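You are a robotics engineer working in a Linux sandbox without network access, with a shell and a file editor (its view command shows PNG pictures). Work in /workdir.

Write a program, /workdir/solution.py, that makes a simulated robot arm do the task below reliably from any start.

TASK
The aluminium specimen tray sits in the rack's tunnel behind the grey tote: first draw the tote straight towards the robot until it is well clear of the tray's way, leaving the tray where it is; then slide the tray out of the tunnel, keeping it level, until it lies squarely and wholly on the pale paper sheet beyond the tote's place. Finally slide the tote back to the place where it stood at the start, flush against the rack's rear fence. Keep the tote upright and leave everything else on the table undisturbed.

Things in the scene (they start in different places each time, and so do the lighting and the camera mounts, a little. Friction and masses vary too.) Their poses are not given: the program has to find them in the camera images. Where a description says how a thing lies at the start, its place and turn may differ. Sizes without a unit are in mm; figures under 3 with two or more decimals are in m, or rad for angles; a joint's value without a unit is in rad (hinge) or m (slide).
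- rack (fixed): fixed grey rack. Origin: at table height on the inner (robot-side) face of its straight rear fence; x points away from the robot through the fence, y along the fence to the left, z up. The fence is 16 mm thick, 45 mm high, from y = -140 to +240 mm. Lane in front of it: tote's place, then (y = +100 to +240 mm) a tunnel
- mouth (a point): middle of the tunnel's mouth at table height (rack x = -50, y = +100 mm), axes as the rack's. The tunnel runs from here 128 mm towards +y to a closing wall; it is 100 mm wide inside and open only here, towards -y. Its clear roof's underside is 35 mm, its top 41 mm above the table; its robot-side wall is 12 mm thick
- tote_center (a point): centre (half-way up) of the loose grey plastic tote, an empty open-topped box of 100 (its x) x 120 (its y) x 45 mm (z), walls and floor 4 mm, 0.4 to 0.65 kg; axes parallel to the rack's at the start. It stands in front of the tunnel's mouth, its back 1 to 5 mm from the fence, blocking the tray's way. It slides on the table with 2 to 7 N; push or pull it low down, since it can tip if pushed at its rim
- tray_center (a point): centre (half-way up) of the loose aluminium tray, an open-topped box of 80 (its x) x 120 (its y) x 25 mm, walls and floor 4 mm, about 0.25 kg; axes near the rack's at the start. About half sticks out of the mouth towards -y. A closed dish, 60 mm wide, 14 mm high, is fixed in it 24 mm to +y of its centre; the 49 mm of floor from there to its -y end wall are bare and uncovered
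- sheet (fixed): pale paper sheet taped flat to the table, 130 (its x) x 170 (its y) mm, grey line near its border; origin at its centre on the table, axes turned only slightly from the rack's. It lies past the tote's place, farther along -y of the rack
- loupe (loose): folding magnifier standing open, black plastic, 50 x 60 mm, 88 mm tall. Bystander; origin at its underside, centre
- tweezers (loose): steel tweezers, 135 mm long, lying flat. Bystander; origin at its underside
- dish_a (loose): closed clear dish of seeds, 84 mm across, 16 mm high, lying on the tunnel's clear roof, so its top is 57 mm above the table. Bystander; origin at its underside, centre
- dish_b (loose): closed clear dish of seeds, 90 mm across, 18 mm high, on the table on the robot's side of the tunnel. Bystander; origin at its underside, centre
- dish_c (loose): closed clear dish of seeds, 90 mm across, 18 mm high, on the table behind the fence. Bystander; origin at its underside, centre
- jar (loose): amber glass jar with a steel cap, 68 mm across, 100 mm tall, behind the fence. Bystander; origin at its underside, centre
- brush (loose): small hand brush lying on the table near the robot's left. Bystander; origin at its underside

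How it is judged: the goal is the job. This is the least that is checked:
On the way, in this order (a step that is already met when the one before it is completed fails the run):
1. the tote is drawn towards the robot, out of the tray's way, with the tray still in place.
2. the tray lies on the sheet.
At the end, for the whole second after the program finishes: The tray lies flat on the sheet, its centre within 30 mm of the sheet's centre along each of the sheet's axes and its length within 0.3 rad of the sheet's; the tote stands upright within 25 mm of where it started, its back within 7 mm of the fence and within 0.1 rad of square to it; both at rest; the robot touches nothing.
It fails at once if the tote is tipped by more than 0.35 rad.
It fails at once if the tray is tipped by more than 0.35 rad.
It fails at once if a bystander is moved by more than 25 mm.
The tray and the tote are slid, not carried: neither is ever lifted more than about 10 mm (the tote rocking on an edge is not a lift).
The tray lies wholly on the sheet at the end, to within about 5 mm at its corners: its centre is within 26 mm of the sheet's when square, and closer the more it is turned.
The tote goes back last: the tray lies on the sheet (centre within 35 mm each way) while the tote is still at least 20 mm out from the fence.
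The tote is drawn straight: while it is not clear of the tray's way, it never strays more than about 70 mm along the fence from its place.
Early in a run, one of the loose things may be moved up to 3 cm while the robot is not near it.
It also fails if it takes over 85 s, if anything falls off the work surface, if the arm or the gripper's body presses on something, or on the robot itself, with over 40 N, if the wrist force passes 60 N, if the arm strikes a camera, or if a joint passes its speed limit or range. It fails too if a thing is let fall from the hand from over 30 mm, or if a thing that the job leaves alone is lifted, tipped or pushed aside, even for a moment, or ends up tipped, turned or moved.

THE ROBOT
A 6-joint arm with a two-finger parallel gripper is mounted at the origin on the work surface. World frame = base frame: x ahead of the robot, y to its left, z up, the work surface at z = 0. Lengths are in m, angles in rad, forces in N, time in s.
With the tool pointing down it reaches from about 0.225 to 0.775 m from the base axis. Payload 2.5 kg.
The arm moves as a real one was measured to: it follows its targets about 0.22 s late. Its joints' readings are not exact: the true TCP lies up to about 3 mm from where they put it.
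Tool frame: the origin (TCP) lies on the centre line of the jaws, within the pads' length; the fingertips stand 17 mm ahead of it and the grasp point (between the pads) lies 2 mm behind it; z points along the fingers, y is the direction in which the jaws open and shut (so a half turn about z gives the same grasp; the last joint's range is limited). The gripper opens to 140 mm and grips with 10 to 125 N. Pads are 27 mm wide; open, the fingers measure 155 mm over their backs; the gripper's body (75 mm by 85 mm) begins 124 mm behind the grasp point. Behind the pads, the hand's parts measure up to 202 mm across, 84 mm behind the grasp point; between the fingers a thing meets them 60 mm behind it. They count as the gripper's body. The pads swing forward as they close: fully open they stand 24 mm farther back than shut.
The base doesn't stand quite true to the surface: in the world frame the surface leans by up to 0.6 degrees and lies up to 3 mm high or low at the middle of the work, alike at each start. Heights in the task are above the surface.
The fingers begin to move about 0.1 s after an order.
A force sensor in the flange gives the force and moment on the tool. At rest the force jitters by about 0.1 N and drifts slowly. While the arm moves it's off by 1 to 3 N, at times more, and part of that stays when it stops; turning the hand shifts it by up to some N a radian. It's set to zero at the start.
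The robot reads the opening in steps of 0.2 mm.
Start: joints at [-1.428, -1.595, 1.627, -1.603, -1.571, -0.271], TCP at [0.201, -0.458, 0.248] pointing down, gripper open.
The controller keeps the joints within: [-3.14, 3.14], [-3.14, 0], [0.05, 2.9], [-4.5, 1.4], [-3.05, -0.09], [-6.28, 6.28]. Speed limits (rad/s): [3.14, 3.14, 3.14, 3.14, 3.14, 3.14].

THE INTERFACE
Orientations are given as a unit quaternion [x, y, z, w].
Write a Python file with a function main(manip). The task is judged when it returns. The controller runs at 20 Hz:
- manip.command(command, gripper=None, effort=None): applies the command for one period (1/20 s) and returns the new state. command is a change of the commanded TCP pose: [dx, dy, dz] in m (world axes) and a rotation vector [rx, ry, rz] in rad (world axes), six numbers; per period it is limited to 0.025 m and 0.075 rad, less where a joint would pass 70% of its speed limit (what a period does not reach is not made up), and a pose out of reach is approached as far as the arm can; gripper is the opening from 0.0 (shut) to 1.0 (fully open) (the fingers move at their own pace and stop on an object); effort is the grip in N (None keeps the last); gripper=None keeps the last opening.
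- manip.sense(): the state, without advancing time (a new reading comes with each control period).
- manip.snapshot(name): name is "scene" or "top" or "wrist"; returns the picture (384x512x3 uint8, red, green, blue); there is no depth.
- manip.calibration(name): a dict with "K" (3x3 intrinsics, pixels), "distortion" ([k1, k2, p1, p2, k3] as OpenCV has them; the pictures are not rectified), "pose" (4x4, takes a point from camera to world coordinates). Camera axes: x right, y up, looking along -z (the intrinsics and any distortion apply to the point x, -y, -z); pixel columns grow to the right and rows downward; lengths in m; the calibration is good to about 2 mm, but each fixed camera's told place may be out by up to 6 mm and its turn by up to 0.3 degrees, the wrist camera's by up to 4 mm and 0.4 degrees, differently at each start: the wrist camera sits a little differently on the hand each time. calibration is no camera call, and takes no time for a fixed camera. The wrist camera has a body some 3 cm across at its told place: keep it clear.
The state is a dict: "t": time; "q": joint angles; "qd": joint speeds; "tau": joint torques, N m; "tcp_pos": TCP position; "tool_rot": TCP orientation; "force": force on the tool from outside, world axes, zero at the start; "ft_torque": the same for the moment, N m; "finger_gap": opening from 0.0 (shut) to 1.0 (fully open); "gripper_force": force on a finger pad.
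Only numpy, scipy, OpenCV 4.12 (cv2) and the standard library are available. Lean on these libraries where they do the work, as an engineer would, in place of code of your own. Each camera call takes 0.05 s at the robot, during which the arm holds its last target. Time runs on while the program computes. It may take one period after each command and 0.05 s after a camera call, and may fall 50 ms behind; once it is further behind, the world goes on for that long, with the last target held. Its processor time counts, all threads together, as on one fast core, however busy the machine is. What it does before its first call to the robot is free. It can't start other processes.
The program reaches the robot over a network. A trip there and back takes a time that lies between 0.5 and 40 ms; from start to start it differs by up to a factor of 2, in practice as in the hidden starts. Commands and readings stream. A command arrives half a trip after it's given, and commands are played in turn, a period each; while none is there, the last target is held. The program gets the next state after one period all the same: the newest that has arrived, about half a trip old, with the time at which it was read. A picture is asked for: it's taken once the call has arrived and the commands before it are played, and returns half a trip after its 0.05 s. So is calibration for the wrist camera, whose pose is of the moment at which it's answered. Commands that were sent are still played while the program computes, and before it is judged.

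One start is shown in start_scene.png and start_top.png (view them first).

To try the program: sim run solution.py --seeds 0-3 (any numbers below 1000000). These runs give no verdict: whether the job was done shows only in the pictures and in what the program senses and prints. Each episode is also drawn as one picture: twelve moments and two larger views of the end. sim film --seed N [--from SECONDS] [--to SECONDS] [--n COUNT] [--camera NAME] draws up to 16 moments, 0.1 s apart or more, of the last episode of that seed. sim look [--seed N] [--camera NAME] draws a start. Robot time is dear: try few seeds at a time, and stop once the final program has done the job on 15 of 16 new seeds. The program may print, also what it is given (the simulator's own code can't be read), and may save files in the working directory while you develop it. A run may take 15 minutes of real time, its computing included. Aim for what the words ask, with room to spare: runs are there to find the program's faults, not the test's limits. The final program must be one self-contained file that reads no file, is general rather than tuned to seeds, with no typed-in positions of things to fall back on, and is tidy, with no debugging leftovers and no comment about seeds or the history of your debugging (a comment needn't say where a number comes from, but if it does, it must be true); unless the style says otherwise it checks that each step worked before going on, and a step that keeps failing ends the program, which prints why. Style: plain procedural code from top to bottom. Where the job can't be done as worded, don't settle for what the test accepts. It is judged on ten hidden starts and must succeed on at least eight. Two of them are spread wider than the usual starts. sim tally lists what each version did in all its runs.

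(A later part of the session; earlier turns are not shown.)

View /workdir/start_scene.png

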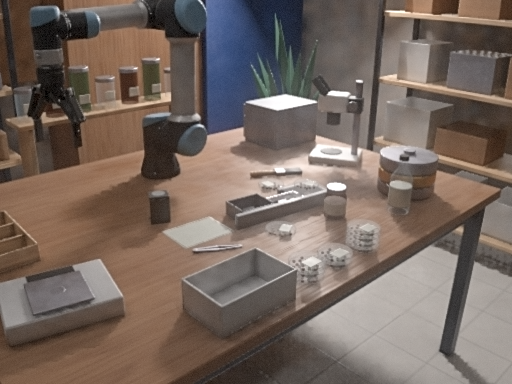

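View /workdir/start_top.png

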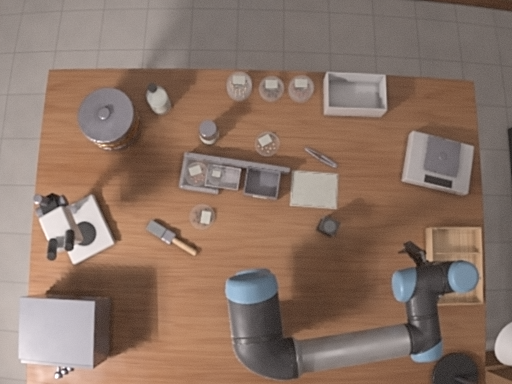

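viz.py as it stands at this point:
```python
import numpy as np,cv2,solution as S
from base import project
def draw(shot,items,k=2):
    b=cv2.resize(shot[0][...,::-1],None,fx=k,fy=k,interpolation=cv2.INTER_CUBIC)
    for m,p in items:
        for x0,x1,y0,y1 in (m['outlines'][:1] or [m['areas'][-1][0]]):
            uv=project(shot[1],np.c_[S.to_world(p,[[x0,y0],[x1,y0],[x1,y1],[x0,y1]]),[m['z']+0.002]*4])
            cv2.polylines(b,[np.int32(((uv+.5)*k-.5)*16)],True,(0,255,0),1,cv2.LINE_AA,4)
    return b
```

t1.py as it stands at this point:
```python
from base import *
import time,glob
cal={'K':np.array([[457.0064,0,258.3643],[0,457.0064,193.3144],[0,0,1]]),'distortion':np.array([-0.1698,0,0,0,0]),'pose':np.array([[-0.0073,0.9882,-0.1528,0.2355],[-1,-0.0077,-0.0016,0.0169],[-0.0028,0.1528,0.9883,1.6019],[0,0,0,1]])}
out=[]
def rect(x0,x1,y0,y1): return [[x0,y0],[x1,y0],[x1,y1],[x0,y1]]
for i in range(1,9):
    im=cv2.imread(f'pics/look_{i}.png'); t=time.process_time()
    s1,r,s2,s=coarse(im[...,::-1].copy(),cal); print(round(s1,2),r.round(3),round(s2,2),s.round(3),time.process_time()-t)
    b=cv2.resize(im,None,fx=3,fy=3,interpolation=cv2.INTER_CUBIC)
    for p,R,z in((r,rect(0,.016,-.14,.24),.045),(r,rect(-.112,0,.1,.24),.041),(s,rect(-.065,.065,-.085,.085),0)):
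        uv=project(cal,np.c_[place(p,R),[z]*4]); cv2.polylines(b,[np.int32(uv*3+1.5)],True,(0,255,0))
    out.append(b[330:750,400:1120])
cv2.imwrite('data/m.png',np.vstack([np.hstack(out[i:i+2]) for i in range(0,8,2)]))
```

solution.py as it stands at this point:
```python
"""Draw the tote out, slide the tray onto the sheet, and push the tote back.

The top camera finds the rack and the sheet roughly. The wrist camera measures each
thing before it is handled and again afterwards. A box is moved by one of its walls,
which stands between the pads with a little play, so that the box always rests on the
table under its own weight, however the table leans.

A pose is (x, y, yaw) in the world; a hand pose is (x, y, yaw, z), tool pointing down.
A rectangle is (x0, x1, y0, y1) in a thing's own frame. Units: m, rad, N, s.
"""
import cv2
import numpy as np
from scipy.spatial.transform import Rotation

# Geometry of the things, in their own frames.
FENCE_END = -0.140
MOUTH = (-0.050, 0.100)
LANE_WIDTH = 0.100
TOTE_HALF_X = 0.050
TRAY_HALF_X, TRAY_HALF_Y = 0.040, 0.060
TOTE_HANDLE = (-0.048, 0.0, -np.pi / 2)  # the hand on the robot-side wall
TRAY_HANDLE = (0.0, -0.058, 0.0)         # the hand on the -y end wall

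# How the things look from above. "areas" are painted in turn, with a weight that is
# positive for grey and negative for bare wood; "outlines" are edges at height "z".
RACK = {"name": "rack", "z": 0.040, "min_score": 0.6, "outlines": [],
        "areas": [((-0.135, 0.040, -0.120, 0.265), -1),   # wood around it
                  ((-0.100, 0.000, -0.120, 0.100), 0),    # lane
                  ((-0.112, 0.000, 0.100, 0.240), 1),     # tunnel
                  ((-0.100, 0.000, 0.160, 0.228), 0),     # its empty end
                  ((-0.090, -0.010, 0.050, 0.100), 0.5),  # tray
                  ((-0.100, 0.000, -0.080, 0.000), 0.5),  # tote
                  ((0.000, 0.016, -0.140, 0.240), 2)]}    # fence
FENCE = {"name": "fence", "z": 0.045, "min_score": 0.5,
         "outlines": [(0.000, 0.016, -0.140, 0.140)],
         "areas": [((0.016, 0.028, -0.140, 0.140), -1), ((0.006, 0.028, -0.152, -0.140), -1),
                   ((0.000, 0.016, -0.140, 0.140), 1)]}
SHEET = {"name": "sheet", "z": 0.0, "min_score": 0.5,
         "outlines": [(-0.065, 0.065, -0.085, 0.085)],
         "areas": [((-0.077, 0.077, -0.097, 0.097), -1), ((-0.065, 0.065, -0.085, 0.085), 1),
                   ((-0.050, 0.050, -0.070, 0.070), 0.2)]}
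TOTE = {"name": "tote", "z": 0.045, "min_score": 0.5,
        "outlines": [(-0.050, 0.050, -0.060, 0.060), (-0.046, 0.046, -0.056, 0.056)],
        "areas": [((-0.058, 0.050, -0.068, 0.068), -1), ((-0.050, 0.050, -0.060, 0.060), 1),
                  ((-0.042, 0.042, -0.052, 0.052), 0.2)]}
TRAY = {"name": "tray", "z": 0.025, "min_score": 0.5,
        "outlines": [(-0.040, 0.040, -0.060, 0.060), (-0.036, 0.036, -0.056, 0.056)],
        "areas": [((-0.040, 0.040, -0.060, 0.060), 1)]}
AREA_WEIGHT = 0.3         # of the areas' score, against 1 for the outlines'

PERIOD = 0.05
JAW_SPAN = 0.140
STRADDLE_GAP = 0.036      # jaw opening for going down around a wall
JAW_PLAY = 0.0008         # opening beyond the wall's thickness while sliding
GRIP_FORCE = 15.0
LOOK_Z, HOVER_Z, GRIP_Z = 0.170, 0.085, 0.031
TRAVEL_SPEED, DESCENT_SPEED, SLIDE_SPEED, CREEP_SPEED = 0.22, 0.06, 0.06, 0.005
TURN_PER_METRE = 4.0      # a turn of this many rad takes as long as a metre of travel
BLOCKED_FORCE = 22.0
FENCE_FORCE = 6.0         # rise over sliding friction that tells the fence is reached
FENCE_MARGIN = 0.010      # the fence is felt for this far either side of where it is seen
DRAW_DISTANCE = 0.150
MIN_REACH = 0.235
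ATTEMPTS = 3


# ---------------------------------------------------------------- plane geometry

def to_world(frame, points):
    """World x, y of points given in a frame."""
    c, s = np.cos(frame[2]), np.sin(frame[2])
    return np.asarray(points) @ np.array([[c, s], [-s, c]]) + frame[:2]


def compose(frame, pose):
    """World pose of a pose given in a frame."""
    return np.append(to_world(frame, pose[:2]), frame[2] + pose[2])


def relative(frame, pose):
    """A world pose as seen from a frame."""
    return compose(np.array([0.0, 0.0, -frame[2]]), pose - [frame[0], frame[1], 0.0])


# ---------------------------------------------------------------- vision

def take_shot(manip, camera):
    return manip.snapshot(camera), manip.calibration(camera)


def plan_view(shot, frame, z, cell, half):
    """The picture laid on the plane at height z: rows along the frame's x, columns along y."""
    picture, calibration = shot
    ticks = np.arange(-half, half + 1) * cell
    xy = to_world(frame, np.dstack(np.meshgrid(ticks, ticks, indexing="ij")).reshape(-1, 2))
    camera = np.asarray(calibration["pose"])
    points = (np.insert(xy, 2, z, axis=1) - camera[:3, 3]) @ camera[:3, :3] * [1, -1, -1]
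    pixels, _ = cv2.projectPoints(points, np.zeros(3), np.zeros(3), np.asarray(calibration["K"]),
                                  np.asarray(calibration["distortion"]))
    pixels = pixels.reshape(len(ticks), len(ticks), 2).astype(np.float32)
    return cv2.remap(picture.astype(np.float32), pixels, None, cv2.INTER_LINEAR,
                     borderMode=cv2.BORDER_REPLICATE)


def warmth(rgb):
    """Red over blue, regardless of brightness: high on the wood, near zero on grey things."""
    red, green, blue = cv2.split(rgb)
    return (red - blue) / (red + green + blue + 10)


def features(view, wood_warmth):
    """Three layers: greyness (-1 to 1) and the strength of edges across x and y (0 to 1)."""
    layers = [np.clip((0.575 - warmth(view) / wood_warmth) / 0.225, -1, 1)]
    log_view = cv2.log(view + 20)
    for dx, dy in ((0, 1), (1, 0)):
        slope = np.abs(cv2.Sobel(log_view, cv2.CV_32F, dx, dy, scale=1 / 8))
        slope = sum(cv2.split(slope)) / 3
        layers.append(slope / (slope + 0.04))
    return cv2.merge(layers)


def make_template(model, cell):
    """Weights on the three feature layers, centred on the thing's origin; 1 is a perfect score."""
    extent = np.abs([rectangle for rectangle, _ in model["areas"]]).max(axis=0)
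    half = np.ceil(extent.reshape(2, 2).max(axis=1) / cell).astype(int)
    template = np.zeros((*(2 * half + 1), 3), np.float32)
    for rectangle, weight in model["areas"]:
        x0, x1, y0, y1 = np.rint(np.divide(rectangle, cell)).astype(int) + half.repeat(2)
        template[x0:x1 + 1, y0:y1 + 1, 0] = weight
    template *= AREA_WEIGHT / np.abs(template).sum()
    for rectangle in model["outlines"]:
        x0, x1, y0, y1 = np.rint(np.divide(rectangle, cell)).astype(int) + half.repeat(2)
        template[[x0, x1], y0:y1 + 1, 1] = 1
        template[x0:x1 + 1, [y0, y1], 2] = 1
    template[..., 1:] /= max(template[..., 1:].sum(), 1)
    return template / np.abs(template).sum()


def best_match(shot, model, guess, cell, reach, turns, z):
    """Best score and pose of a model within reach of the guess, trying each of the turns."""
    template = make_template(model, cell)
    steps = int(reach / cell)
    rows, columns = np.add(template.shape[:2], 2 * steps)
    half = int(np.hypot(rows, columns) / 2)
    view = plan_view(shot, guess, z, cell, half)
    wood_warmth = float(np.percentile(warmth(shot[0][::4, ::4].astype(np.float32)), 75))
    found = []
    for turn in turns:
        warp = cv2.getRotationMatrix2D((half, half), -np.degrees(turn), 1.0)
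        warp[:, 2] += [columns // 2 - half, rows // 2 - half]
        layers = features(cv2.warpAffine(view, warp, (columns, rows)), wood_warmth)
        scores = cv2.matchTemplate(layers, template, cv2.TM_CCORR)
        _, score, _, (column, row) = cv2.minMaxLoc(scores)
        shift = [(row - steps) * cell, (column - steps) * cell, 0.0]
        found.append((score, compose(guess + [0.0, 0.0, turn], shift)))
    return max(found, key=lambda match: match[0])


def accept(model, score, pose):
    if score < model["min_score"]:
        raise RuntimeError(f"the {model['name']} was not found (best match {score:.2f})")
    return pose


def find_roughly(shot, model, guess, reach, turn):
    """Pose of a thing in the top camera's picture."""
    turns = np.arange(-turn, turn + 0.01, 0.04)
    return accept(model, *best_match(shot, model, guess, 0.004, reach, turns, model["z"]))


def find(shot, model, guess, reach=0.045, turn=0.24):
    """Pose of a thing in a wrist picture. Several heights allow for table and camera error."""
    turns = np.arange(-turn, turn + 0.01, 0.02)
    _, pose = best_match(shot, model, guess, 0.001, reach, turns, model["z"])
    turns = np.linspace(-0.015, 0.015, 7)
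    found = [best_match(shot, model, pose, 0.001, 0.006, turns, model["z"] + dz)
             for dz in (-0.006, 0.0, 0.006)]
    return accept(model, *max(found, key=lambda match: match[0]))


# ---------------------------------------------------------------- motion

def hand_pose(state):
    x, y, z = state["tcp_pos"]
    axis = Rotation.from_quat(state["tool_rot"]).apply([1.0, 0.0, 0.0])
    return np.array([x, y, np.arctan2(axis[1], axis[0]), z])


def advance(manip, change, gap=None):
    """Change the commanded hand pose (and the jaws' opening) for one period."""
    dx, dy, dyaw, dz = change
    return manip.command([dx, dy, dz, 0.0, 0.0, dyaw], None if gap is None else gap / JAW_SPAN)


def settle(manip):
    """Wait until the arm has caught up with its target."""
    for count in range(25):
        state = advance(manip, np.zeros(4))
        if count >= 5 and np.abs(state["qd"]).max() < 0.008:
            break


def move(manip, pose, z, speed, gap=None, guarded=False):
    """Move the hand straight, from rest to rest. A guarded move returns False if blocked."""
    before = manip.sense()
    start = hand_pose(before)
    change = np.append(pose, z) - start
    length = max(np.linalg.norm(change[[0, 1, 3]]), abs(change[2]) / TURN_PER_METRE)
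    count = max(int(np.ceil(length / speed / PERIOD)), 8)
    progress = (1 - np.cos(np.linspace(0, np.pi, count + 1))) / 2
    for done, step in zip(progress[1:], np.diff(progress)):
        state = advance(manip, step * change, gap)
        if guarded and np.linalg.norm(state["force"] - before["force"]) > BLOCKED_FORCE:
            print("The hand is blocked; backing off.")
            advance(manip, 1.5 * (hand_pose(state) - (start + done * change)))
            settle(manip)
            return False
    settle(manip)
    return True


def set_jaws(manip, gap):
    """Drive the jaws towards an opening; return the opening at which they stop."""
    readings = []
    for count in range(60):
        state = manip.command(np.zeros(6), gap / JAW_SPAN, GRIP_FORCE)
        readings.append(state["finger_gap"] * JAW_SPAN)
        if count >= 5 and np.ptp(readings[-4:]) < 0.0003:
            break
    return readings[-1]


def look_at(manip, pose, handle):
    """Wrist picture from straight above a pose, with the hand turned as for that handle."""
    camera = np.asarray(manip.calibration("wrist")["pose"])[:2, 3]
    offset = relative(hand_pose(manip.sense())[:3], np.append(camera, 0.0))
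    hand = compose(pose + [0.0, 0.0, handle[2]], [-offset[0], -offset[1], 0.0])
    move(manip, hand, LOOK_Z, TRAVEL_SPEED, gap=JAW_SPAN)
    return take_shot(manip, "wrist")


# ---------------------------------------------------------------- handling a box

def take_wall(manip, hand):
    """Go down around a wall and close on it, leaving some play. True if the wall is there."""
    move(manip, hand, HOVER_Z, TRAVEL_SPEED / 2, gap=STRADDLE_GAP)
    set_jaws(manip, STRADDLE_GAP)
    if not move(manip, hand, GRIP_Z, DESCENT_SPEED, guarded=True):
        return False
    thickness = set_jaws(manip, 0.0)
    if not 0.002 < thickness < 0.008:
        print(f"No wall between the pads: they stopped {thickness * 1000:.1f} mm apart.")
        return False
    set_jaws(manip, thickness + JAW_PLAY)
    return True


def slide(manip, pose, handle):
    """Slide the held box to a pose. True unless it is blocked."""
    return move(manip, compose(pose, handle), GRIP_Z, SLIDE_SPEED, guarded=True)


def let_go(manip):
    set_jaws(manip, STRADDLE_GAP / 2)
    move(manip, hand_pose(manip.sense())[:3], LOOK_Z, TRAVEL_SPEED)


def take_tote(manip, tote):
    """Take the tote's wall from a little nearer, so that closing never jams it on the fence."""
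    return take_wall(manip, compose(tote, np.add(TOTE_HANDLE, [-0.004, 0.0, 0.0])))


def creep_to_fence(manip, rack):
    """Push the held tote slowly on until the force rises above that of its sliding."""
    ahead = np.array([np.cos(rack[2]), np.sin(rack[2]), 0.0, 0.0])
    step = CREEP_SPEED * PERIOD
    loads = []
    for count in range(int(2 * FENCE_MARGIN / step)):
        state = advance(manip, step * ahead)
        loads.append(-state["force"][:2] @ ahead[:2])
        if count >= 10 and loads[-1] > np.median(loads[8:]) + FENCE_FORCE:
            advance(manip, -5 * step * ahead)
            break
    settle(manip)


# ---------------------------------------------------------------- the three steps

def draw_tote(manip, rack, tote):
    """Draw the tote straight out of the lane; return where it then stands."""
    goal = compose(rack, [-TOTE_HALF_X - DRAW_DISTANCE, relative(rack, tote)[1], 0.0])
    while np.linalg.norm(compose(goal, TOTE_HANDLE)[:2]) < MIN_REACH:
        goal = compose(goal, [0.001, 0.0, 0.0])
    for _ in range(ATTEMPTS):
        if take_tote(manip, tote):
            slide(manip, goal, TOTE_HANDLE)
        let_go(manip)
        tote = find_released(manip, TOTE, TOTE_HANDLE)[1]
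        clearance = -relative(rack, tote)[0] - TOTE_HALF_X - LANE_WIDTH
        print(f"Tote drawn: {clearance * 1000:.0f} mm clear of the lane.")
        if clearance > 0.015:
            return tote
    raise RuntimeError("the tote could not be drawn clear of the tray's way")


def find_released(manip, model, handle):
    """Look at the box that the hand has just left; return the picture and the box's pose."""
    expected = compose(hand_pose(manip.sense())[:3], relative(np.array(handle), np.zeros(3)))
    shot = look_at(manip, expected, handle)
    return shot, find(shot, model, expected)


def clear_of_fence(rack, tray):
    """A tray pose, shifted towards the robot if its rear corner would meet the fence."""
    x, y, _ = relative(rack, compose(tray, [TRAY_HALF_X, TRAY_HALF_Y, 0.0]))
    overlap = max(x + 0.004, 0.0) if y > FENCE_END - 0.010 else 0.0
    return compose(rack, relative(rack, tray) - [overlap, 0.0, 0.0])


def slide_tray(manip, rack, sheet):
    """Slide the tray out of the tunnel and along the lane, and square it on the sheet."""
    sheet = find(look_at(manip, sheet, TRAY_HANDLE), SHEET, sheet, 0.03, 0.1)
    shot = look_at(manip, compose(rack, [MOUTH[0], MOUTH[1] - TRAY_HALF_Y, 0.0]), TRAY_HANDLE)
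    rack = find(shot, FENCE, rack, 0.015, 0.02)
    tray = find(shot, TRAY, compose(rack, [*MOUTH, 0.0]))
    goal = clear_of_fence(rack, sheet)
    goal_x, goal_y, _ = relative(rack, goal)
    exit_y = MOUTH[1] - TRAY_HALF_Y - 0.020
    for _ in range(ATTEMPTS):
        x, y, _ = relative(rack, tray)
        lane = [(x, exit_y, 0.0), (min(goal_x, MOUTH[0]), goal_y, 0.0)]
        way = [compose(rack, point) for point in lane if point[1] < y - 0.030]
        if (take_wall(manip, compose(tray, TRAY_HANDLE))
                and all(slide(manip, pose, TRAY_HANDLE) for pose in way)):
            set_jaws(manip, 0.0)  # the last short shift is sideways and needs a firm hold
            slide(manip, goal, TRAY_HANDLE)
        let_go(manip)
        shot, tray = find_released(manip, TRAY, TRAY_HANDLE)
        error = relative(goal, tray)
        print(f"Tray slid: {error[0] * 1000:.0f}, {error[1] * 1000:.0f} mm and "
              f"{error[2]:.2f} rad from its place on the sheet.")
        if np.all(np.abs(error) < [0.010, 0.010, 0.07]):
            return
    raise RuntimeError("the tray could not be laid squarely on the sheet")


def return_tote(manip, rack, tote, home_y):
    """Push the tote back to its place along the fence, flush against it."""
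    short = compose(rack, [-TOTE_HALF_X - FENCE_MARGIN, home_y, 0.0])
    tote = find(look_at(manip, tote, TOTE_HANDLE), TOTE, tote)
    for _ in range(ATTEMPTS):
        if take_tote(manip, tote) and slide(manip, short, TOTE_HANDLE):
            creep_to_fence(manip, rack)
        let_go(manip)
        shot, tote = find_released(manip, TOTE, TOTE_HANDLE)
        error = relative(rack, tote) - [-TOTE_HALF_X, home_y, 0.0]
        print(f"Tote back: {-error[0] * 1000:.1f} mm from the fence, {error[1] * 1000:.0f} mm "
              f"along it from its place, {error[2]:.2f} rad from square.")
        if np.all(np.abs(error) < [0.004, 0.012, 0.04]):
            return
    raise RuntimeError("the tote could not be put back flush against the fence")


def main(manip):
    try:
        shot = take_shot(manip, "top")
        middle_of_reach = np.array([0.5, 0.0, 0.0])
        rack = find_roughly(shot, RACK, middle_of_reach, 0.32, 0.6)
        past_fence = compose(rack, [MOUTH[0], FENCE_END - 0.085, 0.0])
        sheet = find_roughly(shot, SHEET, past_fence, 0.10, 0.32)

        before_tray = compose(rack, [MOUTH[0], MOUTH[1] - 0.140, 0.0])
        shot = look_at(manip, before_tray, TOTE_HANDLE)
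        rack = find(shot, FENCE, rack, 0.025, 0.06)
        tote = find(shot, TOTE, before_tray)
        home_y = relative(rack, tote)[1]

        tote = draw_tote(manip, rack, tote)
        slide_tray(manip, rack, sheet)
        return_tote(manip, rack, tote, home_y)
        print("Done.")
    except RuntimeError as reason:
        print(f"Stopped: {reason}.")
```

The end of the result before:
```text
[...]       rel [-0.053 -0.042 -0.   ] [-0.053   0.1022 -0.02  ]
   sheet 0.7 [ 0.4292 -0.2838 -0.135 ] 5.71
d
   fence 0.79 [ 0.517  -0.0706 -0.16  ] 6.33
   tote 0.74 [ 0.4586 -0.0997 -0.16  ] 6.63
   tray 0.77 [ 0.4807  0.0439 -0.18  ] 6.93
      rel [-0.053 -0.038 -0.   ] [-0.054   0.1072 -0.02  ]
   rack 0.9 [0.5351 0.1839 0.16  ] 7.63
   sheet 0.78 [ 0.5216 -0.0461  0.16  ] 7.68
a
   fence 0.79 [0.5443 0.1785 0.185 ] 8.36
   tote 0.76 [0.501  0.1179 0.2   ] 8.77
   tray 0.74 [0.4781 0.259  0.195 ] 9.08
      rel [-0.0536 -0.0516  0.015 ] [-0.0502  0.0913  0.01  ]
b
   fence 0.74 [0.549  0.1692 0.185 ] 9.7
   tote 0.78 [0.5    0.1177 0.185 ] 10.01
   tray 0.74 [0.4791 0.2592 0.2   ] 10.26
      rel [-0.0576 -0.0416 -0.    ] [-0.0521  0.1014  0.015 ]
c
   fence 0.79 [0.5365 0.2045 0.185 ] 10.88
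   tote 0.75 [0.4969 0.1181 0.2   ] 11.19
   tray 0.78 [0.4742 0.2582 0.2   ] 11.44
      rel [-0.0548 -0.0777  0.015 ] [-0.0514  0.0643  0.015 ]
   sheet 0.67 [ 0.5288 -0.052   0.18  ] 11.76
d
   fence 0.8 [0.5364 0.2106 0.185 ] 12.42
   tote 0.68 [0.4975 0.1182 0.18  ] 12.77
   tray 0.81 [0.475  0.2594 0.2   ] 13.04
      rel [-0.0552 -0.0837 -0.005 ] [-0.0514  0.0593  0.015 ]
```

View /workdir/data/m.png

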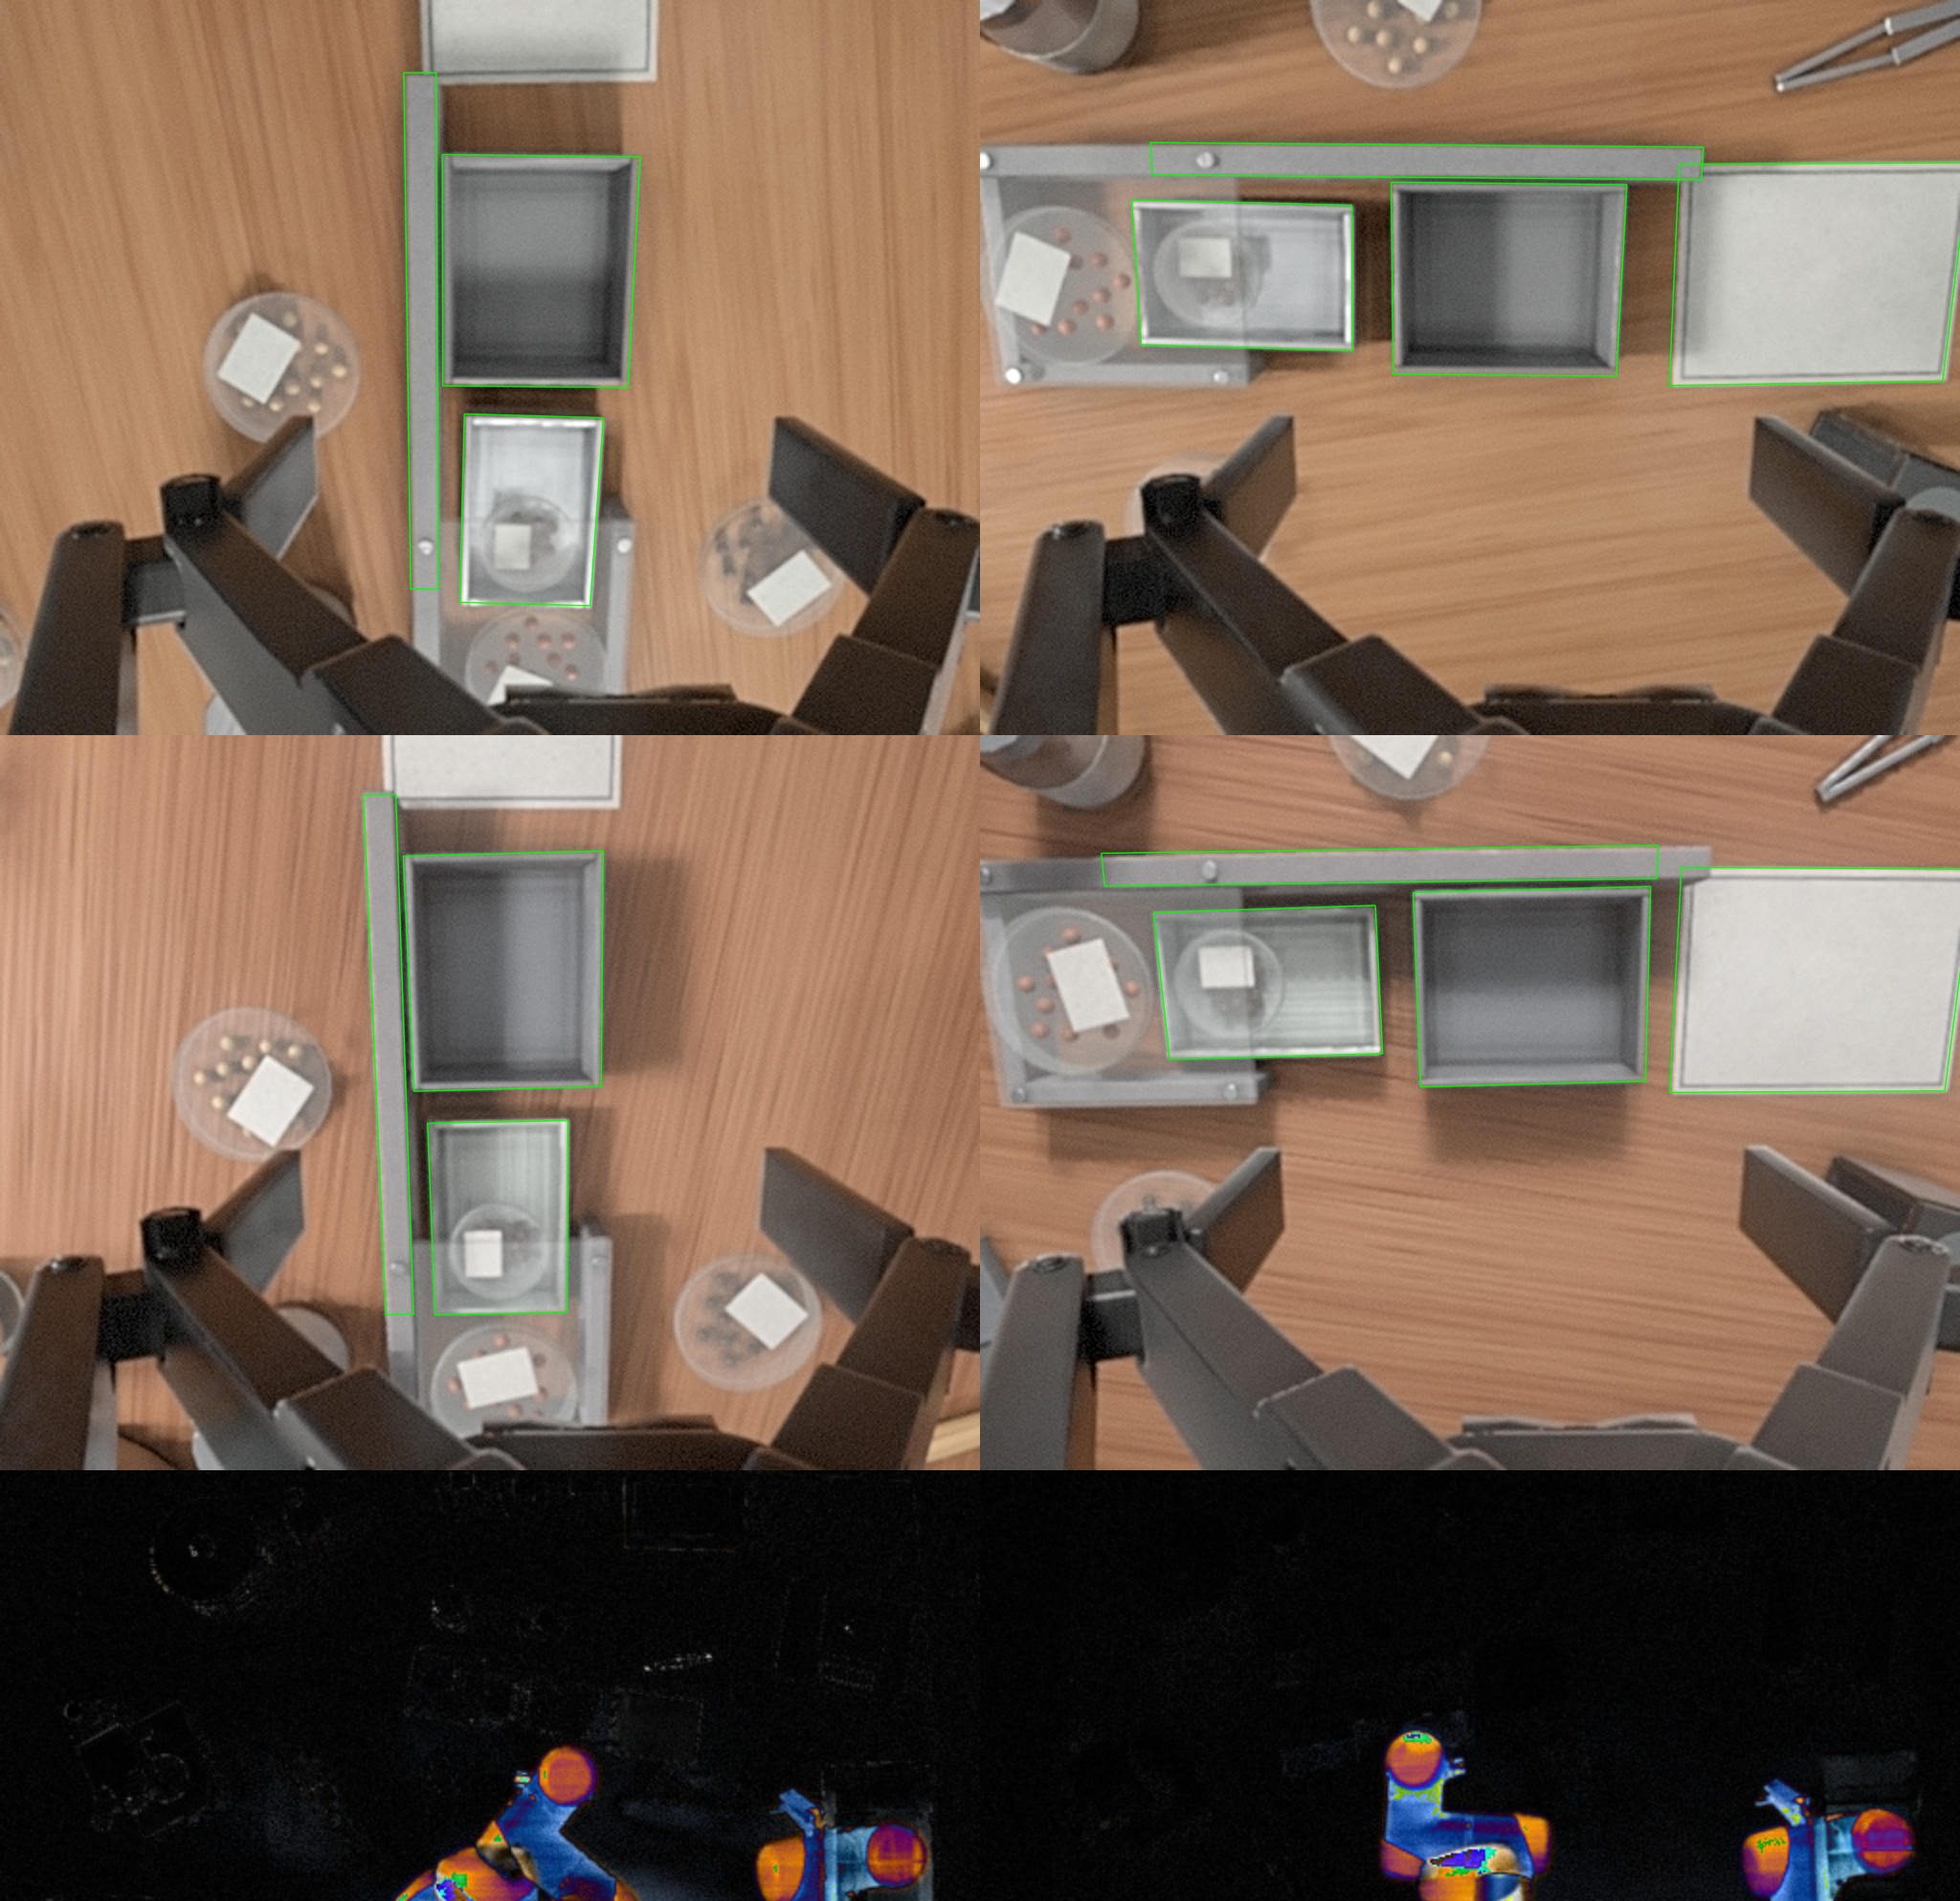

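```bash
cd /workdir; python3 - <<'E'
s=open('solution.py').read()
s=s.replace('''

# ---------------------------------------------------------------- motion
''','''

def find_fence(shot, rack):
    """The rack's pose, moved onto the fence's line; the line says nothing of the place along it."""
    fence = find(shot, FENCE, rack, 0.030, 0.08)
    return compose(fence, [0.0, relative(fence, rack)[1], 0.0])


# ---------------------------------------------------------------- motion
''')
s=s.replace("find(shot, FENCE, rack, 0.015, 0.02)","find_fence(shot, rack)").replace("find(shot, FENCE, rack, 0.025, 0.06)","find_fence(shot, rack)")
s=s.replace('''-1), ((0.006, 0.028, -0.152, -0.140), -1),
                   ((0.000, 0.016, -0.140, 0.140), 1)]}''','''-1), ((0.000, 0.016, -0.140, 0.140), 1)]}''')
open('solution.py','w').write(s)
E
cat > wrap.txt <<'E'

import pickle
_main=main; _accept=accept
class _Rec:
    def __init__(s,m): s.m=m; s.log=[]; s.shots=[]; s.found=[]
    def command(s,c,g=None,e=None):
        r=s.m.command(c,g,e); s.log.append([r['t'],*r['tcp_pos'],*r['force'],r['finger_gap']*140,r['gripper_force']]); return r
    def sense(s): return s.m.sense()
    def calibration(s,n): return s.m.calibration(n)
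    def snapshot(s,n): return s.m.snapshot(n)
_take=take_shot
def main(manip):
    global accept,take_shot
    R=_Rec(manip)
    def accept(m,sc,p):
        R.found.append((len(R.shots)-1,m['name'],sc,p)); return _accept(m,sc,p)
    def take_shot(m,c):
        R.shots.append(_take(m,c)); return R.shots[-1]
    try: _main(R)
    finally:
        n='%d_%d'%tuple(R.found[0][3][:2]*1000)
        print(n,' '.join(f'{f[1]}:{f[2]:.2f}' for f in R.found))
        pickle.dump((R.log,R.shots,R.found),open(f'data/run_{n}.pkl','wb'))
E
cat > plot.py <<'E'
import sys,pickle,glob,os
from viz import *
fs=sorted(glob.glob('data/run_*.pkl'),key=os.path.getmtime)[-int(sys.argv[1]):]
M={m['name']:m for m in (S.RACK,S.FENCE,S.SHEET,S.TOTE,S.TRAY)}
rows=[]
for f in fs:
    log,shots,found=pickle.load(open(f,'rb')); L=np.array(log)
    P=np.full((300,2000,3),255,np.uint8); X=L[:,0]*30
    for t in range(0,66,2): cv2.line(P,(t*30,0),(t*30,300),(225,)*3); cv2.putText(P,str(t),(t*30,295),0,.4,(0,0,0))
    for v in range(-20,21,5): cv2.line(P,(0,150-v*6),(2000,150-v*6),(225,)*3); cv2.putText(P,str(v),(0,150-v*6),0,.4,(0,0,0))
    for y,c in ((150-L[:,4]*6,(0,0,255)),(150-L[:,5]*6,(0,160,0)),(150-L[:,6]*6,(255,0,0)),(290-L[:,3]*400,(0,0,0)),(290-L[:,7]*2,(200,0,200))):
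        cv2.polylines(P,[np.int32(np.c_[X,y])],False,c,1,cv2.LINE_AA)
    cv2.putText(P,f,(30,25),0,.6,(0,0,0))
    ims=[draw(s,[(M[x[1]],x[3]) for x in found if x[0]==i],1)[:260,110:395] for i,s in enumerate(shots)][1:]
    I=np.hstack(ims); I=cv2.resize(I,(2000,int(260*2000/I.shape[1])))
    rows+=[I] if len(sys.argv)>2 else [P,I]
cv2.imwrite('data/m.png',np.vstack(rows))
E
cat solution.py wrap.txt > dev.py; sim run dev.py --seeds 0-1; python3 plot.py 2
```

View /workdir/data/m.png

```text
seed 0: ran (50.73 s, 2.05 s of it while the program computed)
  peaks (forces smoothed over 0.04 s; joint_speed as a share of its limit): {'wrist_N': 17.14, 'joint_speed': 0.67}
  printed:
    Tote drawn: 50 mm clear of the lane.
    Tray slid: 5, -1 mm and 0.00 rad from its place on the sheet.
    Tote back: -1.0 mm from the fence, -0 mm along it from its place, 0.00 rad from square.
    Done.
    537_123 rack:0.92 sheet:0.79 fence:0.81 tote:0.76 tote:0.76 sheet:0.86 fence:0.77 tray:0.79 tray:0.75 tote:0.76 tote:0.75
seed 1: ran (49.14 s, 2.27 s of it while the program computed)
  peaks (forces smoothed over 0.04 s; joint_speed as a share of its limit): {'wrist_N': 17.52, 'joint_speed': 0.57}
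  printed:
    Tote drawn: 46 mm clear of the lane.
    Tray slid: 1, 4 mm and -0.00 rad from its place on the sheet.
    Tote back: 1.2 mm from the fence, 0 mm along it from its place, 0.00 rad from square.
    Done.
    535_183 rack:0.90 sheet:0.78 fence:0.81 tote:0.77 tote:0.71 sheet:0.82 fence:0.81 tray:0.77 tray:0.73 tote:0.71 tote:0.74
seed 0 drawn, picture: /workdir/pics/film_5_0.png
seed 1 drawn, picture: /workdir/pics/film_5_1.png
2 run
```

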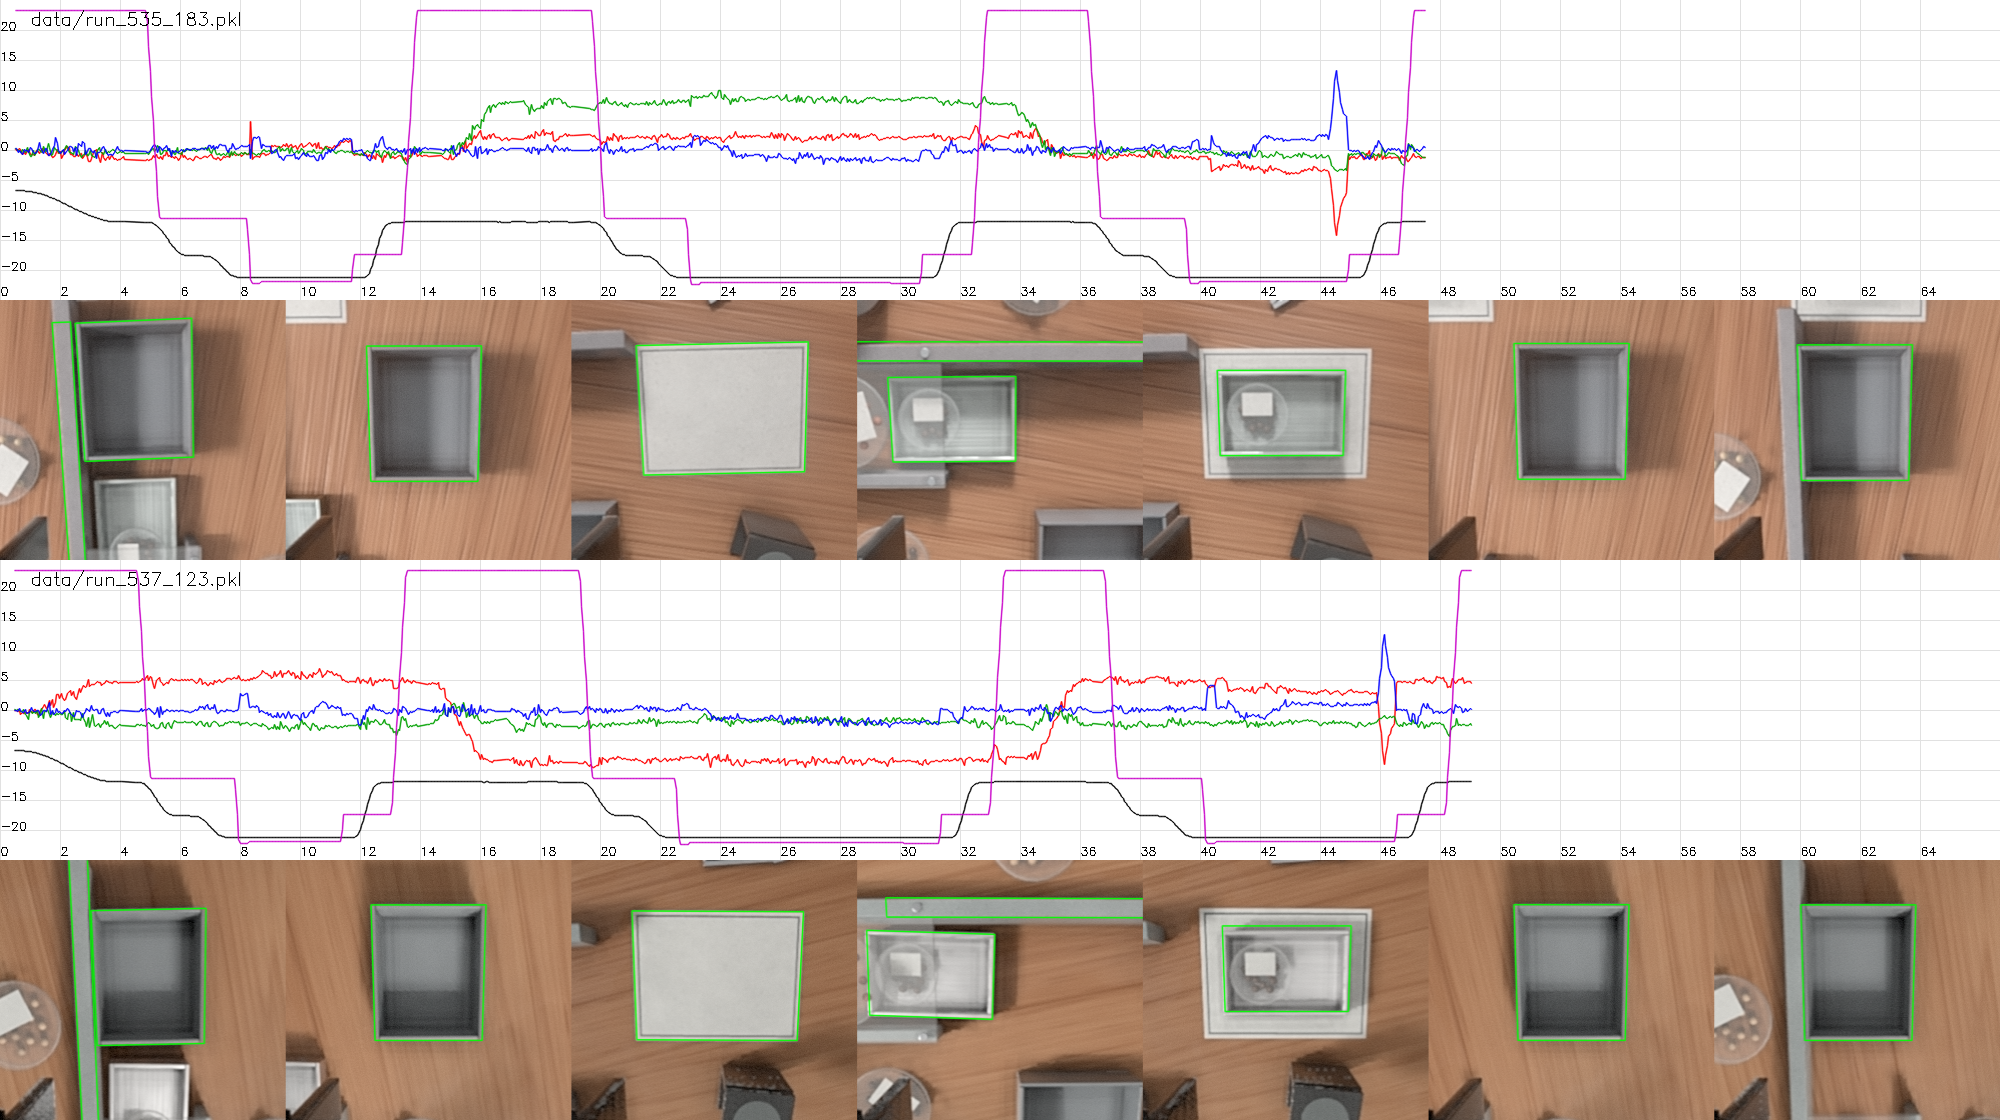

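```bash
cd /workdir; python3 -c "
import pickle,numpy as np
np.set_printoptions(precision=3,suppress=True,linewidth=150,threshold=100000)
L=np.array(pickle.load(open('data/run_537_123.pkl','rb'))[0]); L[:,1:4]*=1000
print(L[(L[:,0]>7.6)&(L[:,0]<11.6)][::4].round(1))
print(L[(L[:,0]>22.3)&(L[:,0]<31.8)][::4].round(1))
print(L[(L[:,0]>45.7)&(L[:,0]<46.8)][::2].round(1))"
```

View /workdir/pics/film_5_0.png

```text
[[  7.6 423.9 108.1  31.5   5.2  -2.2  -0.1  36.    0. ]
 [  7.8 423.9 108.1  31.1   5.4  -2.1  -0.3  36.    0. ]
 [  8.  424.  108.1  31.1   5.1  -2.6   2.7   3.4  15.6]
 [  8.2 424.  108.1  31.1   4.8  -2.1   2.8   3.4  15.6]
 [  8.4 424.  108.1  31.    5.2  -2.5   0.5   4.2   0.1]
 [  8.6 423.9 108.1  31.    5.5  -2.5   0.3   4.2   0.3]
 [  8.8 422.5 108.4  31.    6.2  -2.6  -0.4   4.2   0.5]
 [  9.  417.3 109.3  31.    5.7  -3.   -0.6   4.2   0.5]
 [  9.2 408.1 111.1  31.    5.6  -3.3  -1.2   4.2   0.5]
 [  9.4 395.4 113.5  31.1   5.4  -2.8  -0.6   4.2   0.5]
 [  9.6 379.9 116.5  31.1   6.6  -3.2  -0.3   4.2   0.5]
 [  9.8 362.6 119.7  31.2   6.1  -3.   -0.7   4.2   0.4]
 [ 10.  344.7 123.1  31.2   5.1  -2.2  -1.8   4.2   0.4]
 [ 10.2 327.3 126.4  31.2   5.2  -2.5  -1.2   4.2   0.4]
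 [ 10.4 311.7 129.4  31.2   5.5  -2.2  -0.1   4.2   0.5]
 [ 10.6 298.9 131.8  31.2   6.3  -3.2   0.5   4.2   0.6]
 [ 10.8 289.5 133.6  31.2   5.9  -3.    1.3   4.2   0.6]
 [ 11.  284.3 134.5  31.1   6.3  -2.7   0.4   4.2   0.6]
 [ 11.2 282.7 134.8  31.1   6.   -2.7   0.3   4.2   0.6]
 [ 11.4 282.3 134.9  31.    4.8  -2.9  -0.8  10.1   0. ]]
[[  22.3  489.4  180.9   31.3   -8.2   -1.9   -0.1   36.     0. ]
 [  22.5  489.4  180.9   31.    -8.1   -2.2    0.    30.1    0. ]
 [  22.7  489.5  180.9   31.1   -8.    -2.2    0.9    2.9   17.1]
 [  22.9  489.5  181.    31.1   -8.    -1.9    1.     2.9   17.1]
 [  23.1  489.4  180.9   31.    -8.1   -1.9    0.     3.7    3.9]
 [  23.3  489.4  180.7   31.    -7.8   -1.5    0.     3.7    3.9]
 [  23.5  488.7  176.9   31.    -7.9   -1.     0.     3.7    3.8]
 [  23.7  487.1  167.    30.9   -8.1   -1.    -1.6    3.7    3.8]
 [  23.9  484.7  151.9   30.9   -7.5   -1.2   -1.2    3.7    3.7]
 [  24.1  481.8  134.4   30.9   -8.2   -1.5   -1.2    3.7    3.7]
 [  24.3  479.1  117.7   30.9   -8.2   -2.7   -0.9    3.7    3.6]
 [  24.5  477.   104.8   30.9   -8.7   -1.8   -1.2    3.7    3.6]
 [  24.7  475.8   98.1   30.9   -9.5   -2.3   -1.4    3.7    3.6]
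 [  24.9  475.5   96.3   30.9   -8.7   -1.7   -1.8    3.7    3.6]
 [  25.1  475.4   96.    30.9   -8.6   -2.    -1.6    3.7    3.6]
 [  25.3  475.2   95.2   30.9   -8.9   -1.5   -1.7    3.7    3.6]
 [  25.5  474.7   92.4   30.9   -8.6   -1.8   -1.2    3.7    3.6]
 [  25.7  473.8   87.3   30.9   -8.5   -1.4   -0.9    3.7    3.6]
 [  25.9  472.5   80.    30.9   -8.1   -2.    -1.4    3.7    3.6]
 [  26.1  470.7   70.4   30.9   -8.    -2.3   -2.4    3.7    3.6]
 [  26.3  468.6   58.9   30.9   -8.5   -2.2   -1.9    3.7    3.6]
 [  26.5  466.2   45.6   30.9   -8.3   -1.5   -1.9    3.7    3.6]
 [  26.7  463.5   30.7   30.9   -8.6   -2.2   -1.8    3.7    3.6]
 [  26.9  460.5   14.5   30.9   -8.6   -1.2   -1.7    3.7    3.6]
 [  27.1  457.4   -2.6   30.9   -8.3   -2.1   -1.9    3.7    3.6]
 [  27.3  454.1  -20.5   30.9   -8.5   -1.2   -1.9    3.7    3.6]
 [  27.5  450.8  -38.7   30.9   -8.1   -1.7   -1.8    3.7    3.6]
 [  27.7  447.4  -57.    30.9   -8.7   -2.1   -2.     3.7    3.6]
 [  27.9  444.1  -75.    30.9   -9.    -2.6   -1.9    3.7    3.7]
 [  28.1  440.9  -92.5   30.9   -8.    -1.3   -2.8    3.7    3.7]
 [  28.3  437.8 -109.    30.9   -8.3   -1.5   -1.8    3.7    3.8]
 [  28.5  435.  -124.3   30.9   -8.4   -2.4   -2.2    3.7    3.9]
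 [  28.7  432.4 -138.1   30.9   -9.2   -1.5   -1.7    3.7    3.9]
 [  28.9  430.2 -150.3   30.9   -8.1   -1.9   -1.3    3.7    4. ]
 [  29.1  428.3 -160.5   31.    -8.1   -2.5   -1.8    3.7    4. ]
 [  29.3  426.8 -168.5   31.    -8.6   -1.6   -1.5    3.7    4. ]
 [  29.5  425.7 -174.3   31.    -9.1   -1.3   -2.2    3.7    4.1]
 [  29.7  425.  -177.8   31.    -7.9   -1.5   -2.2    3.7    4.1]
 [  29.9  424.8 -179.    31.    -8.6   -1.5   -2.2    3.7    4.1]
 [  30.1  424.8 -179.2   31.    -8.5   -1.6   -2.2    3.1   15.8]
 [  30.3  424.7 -179.3   30.9   -8.4   -1.6   -2.1    3.1   15.8]
 [  30.5  425.2 -179.3   30.9   -8.8   -2.    -2.1    3.1   15.8]
 [  30.7  427.7 -179.7   31.    -9.3   -1.3   -2.1    3.1   15.8]
 [  30.9  429.4 -179.9   31.    -9.1   -2.4   -1.7    3.1   15.8]
 [  31.1  429.7 -179.9   31.    -8.6   -2.    -2.     3.1   15.8]
 [  31.3  429.8 -180.    31.    -8.6   -2.3    0.3    9.     0. ]
 [  31.5  430.  -180.    31.1   -8.4   -2.1    0.2   18.     0. ]
 [  31.7  429.9 -180.    31.6   -8.5   -1.9   -0.4   18.     0. ]]
[[ 45.7 430.  107.2  31.    2.9  -2.2   1.2   4.2   0.7]
 [ 45.8 430.5 107.2  31.    2.8  -2.2   1.3   4.2   0.7]
 [ 45.9 430.9 107.1  30.9   0.6  -1.6   3.    4.2   2. ]
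 [ 46.  431.1 107.1  30.9  -4.   -1.4   7.2   4.2   4.3]
 [ 46.1 431.2 107.   30.8  -9.   -0.8  12.6   4.3   6.7]
 [ 46.2 431.1 107.1  30.8  -5.9  -1.4   8.8   4.3   5.1]
 [ 46.3 431.  107.1  30.8  -3.9  -1.2   6.1   4.3   4. ]
 [ 46.4 431.  107.1  30.8  -2.6  -1.2   5.2   4.2   3.5]
 [ 46.5 431.3 107.   30.9   4.5  -2.1  -0.1  10.2   0. ]
 [ 46.6 431.5 107.   31.    4.7  -2.7   0.1  18.    0. ]
 [ 46.7 431.5 106.9  31.    4.5  -2.7  -0.1  18.    0. ]]
```

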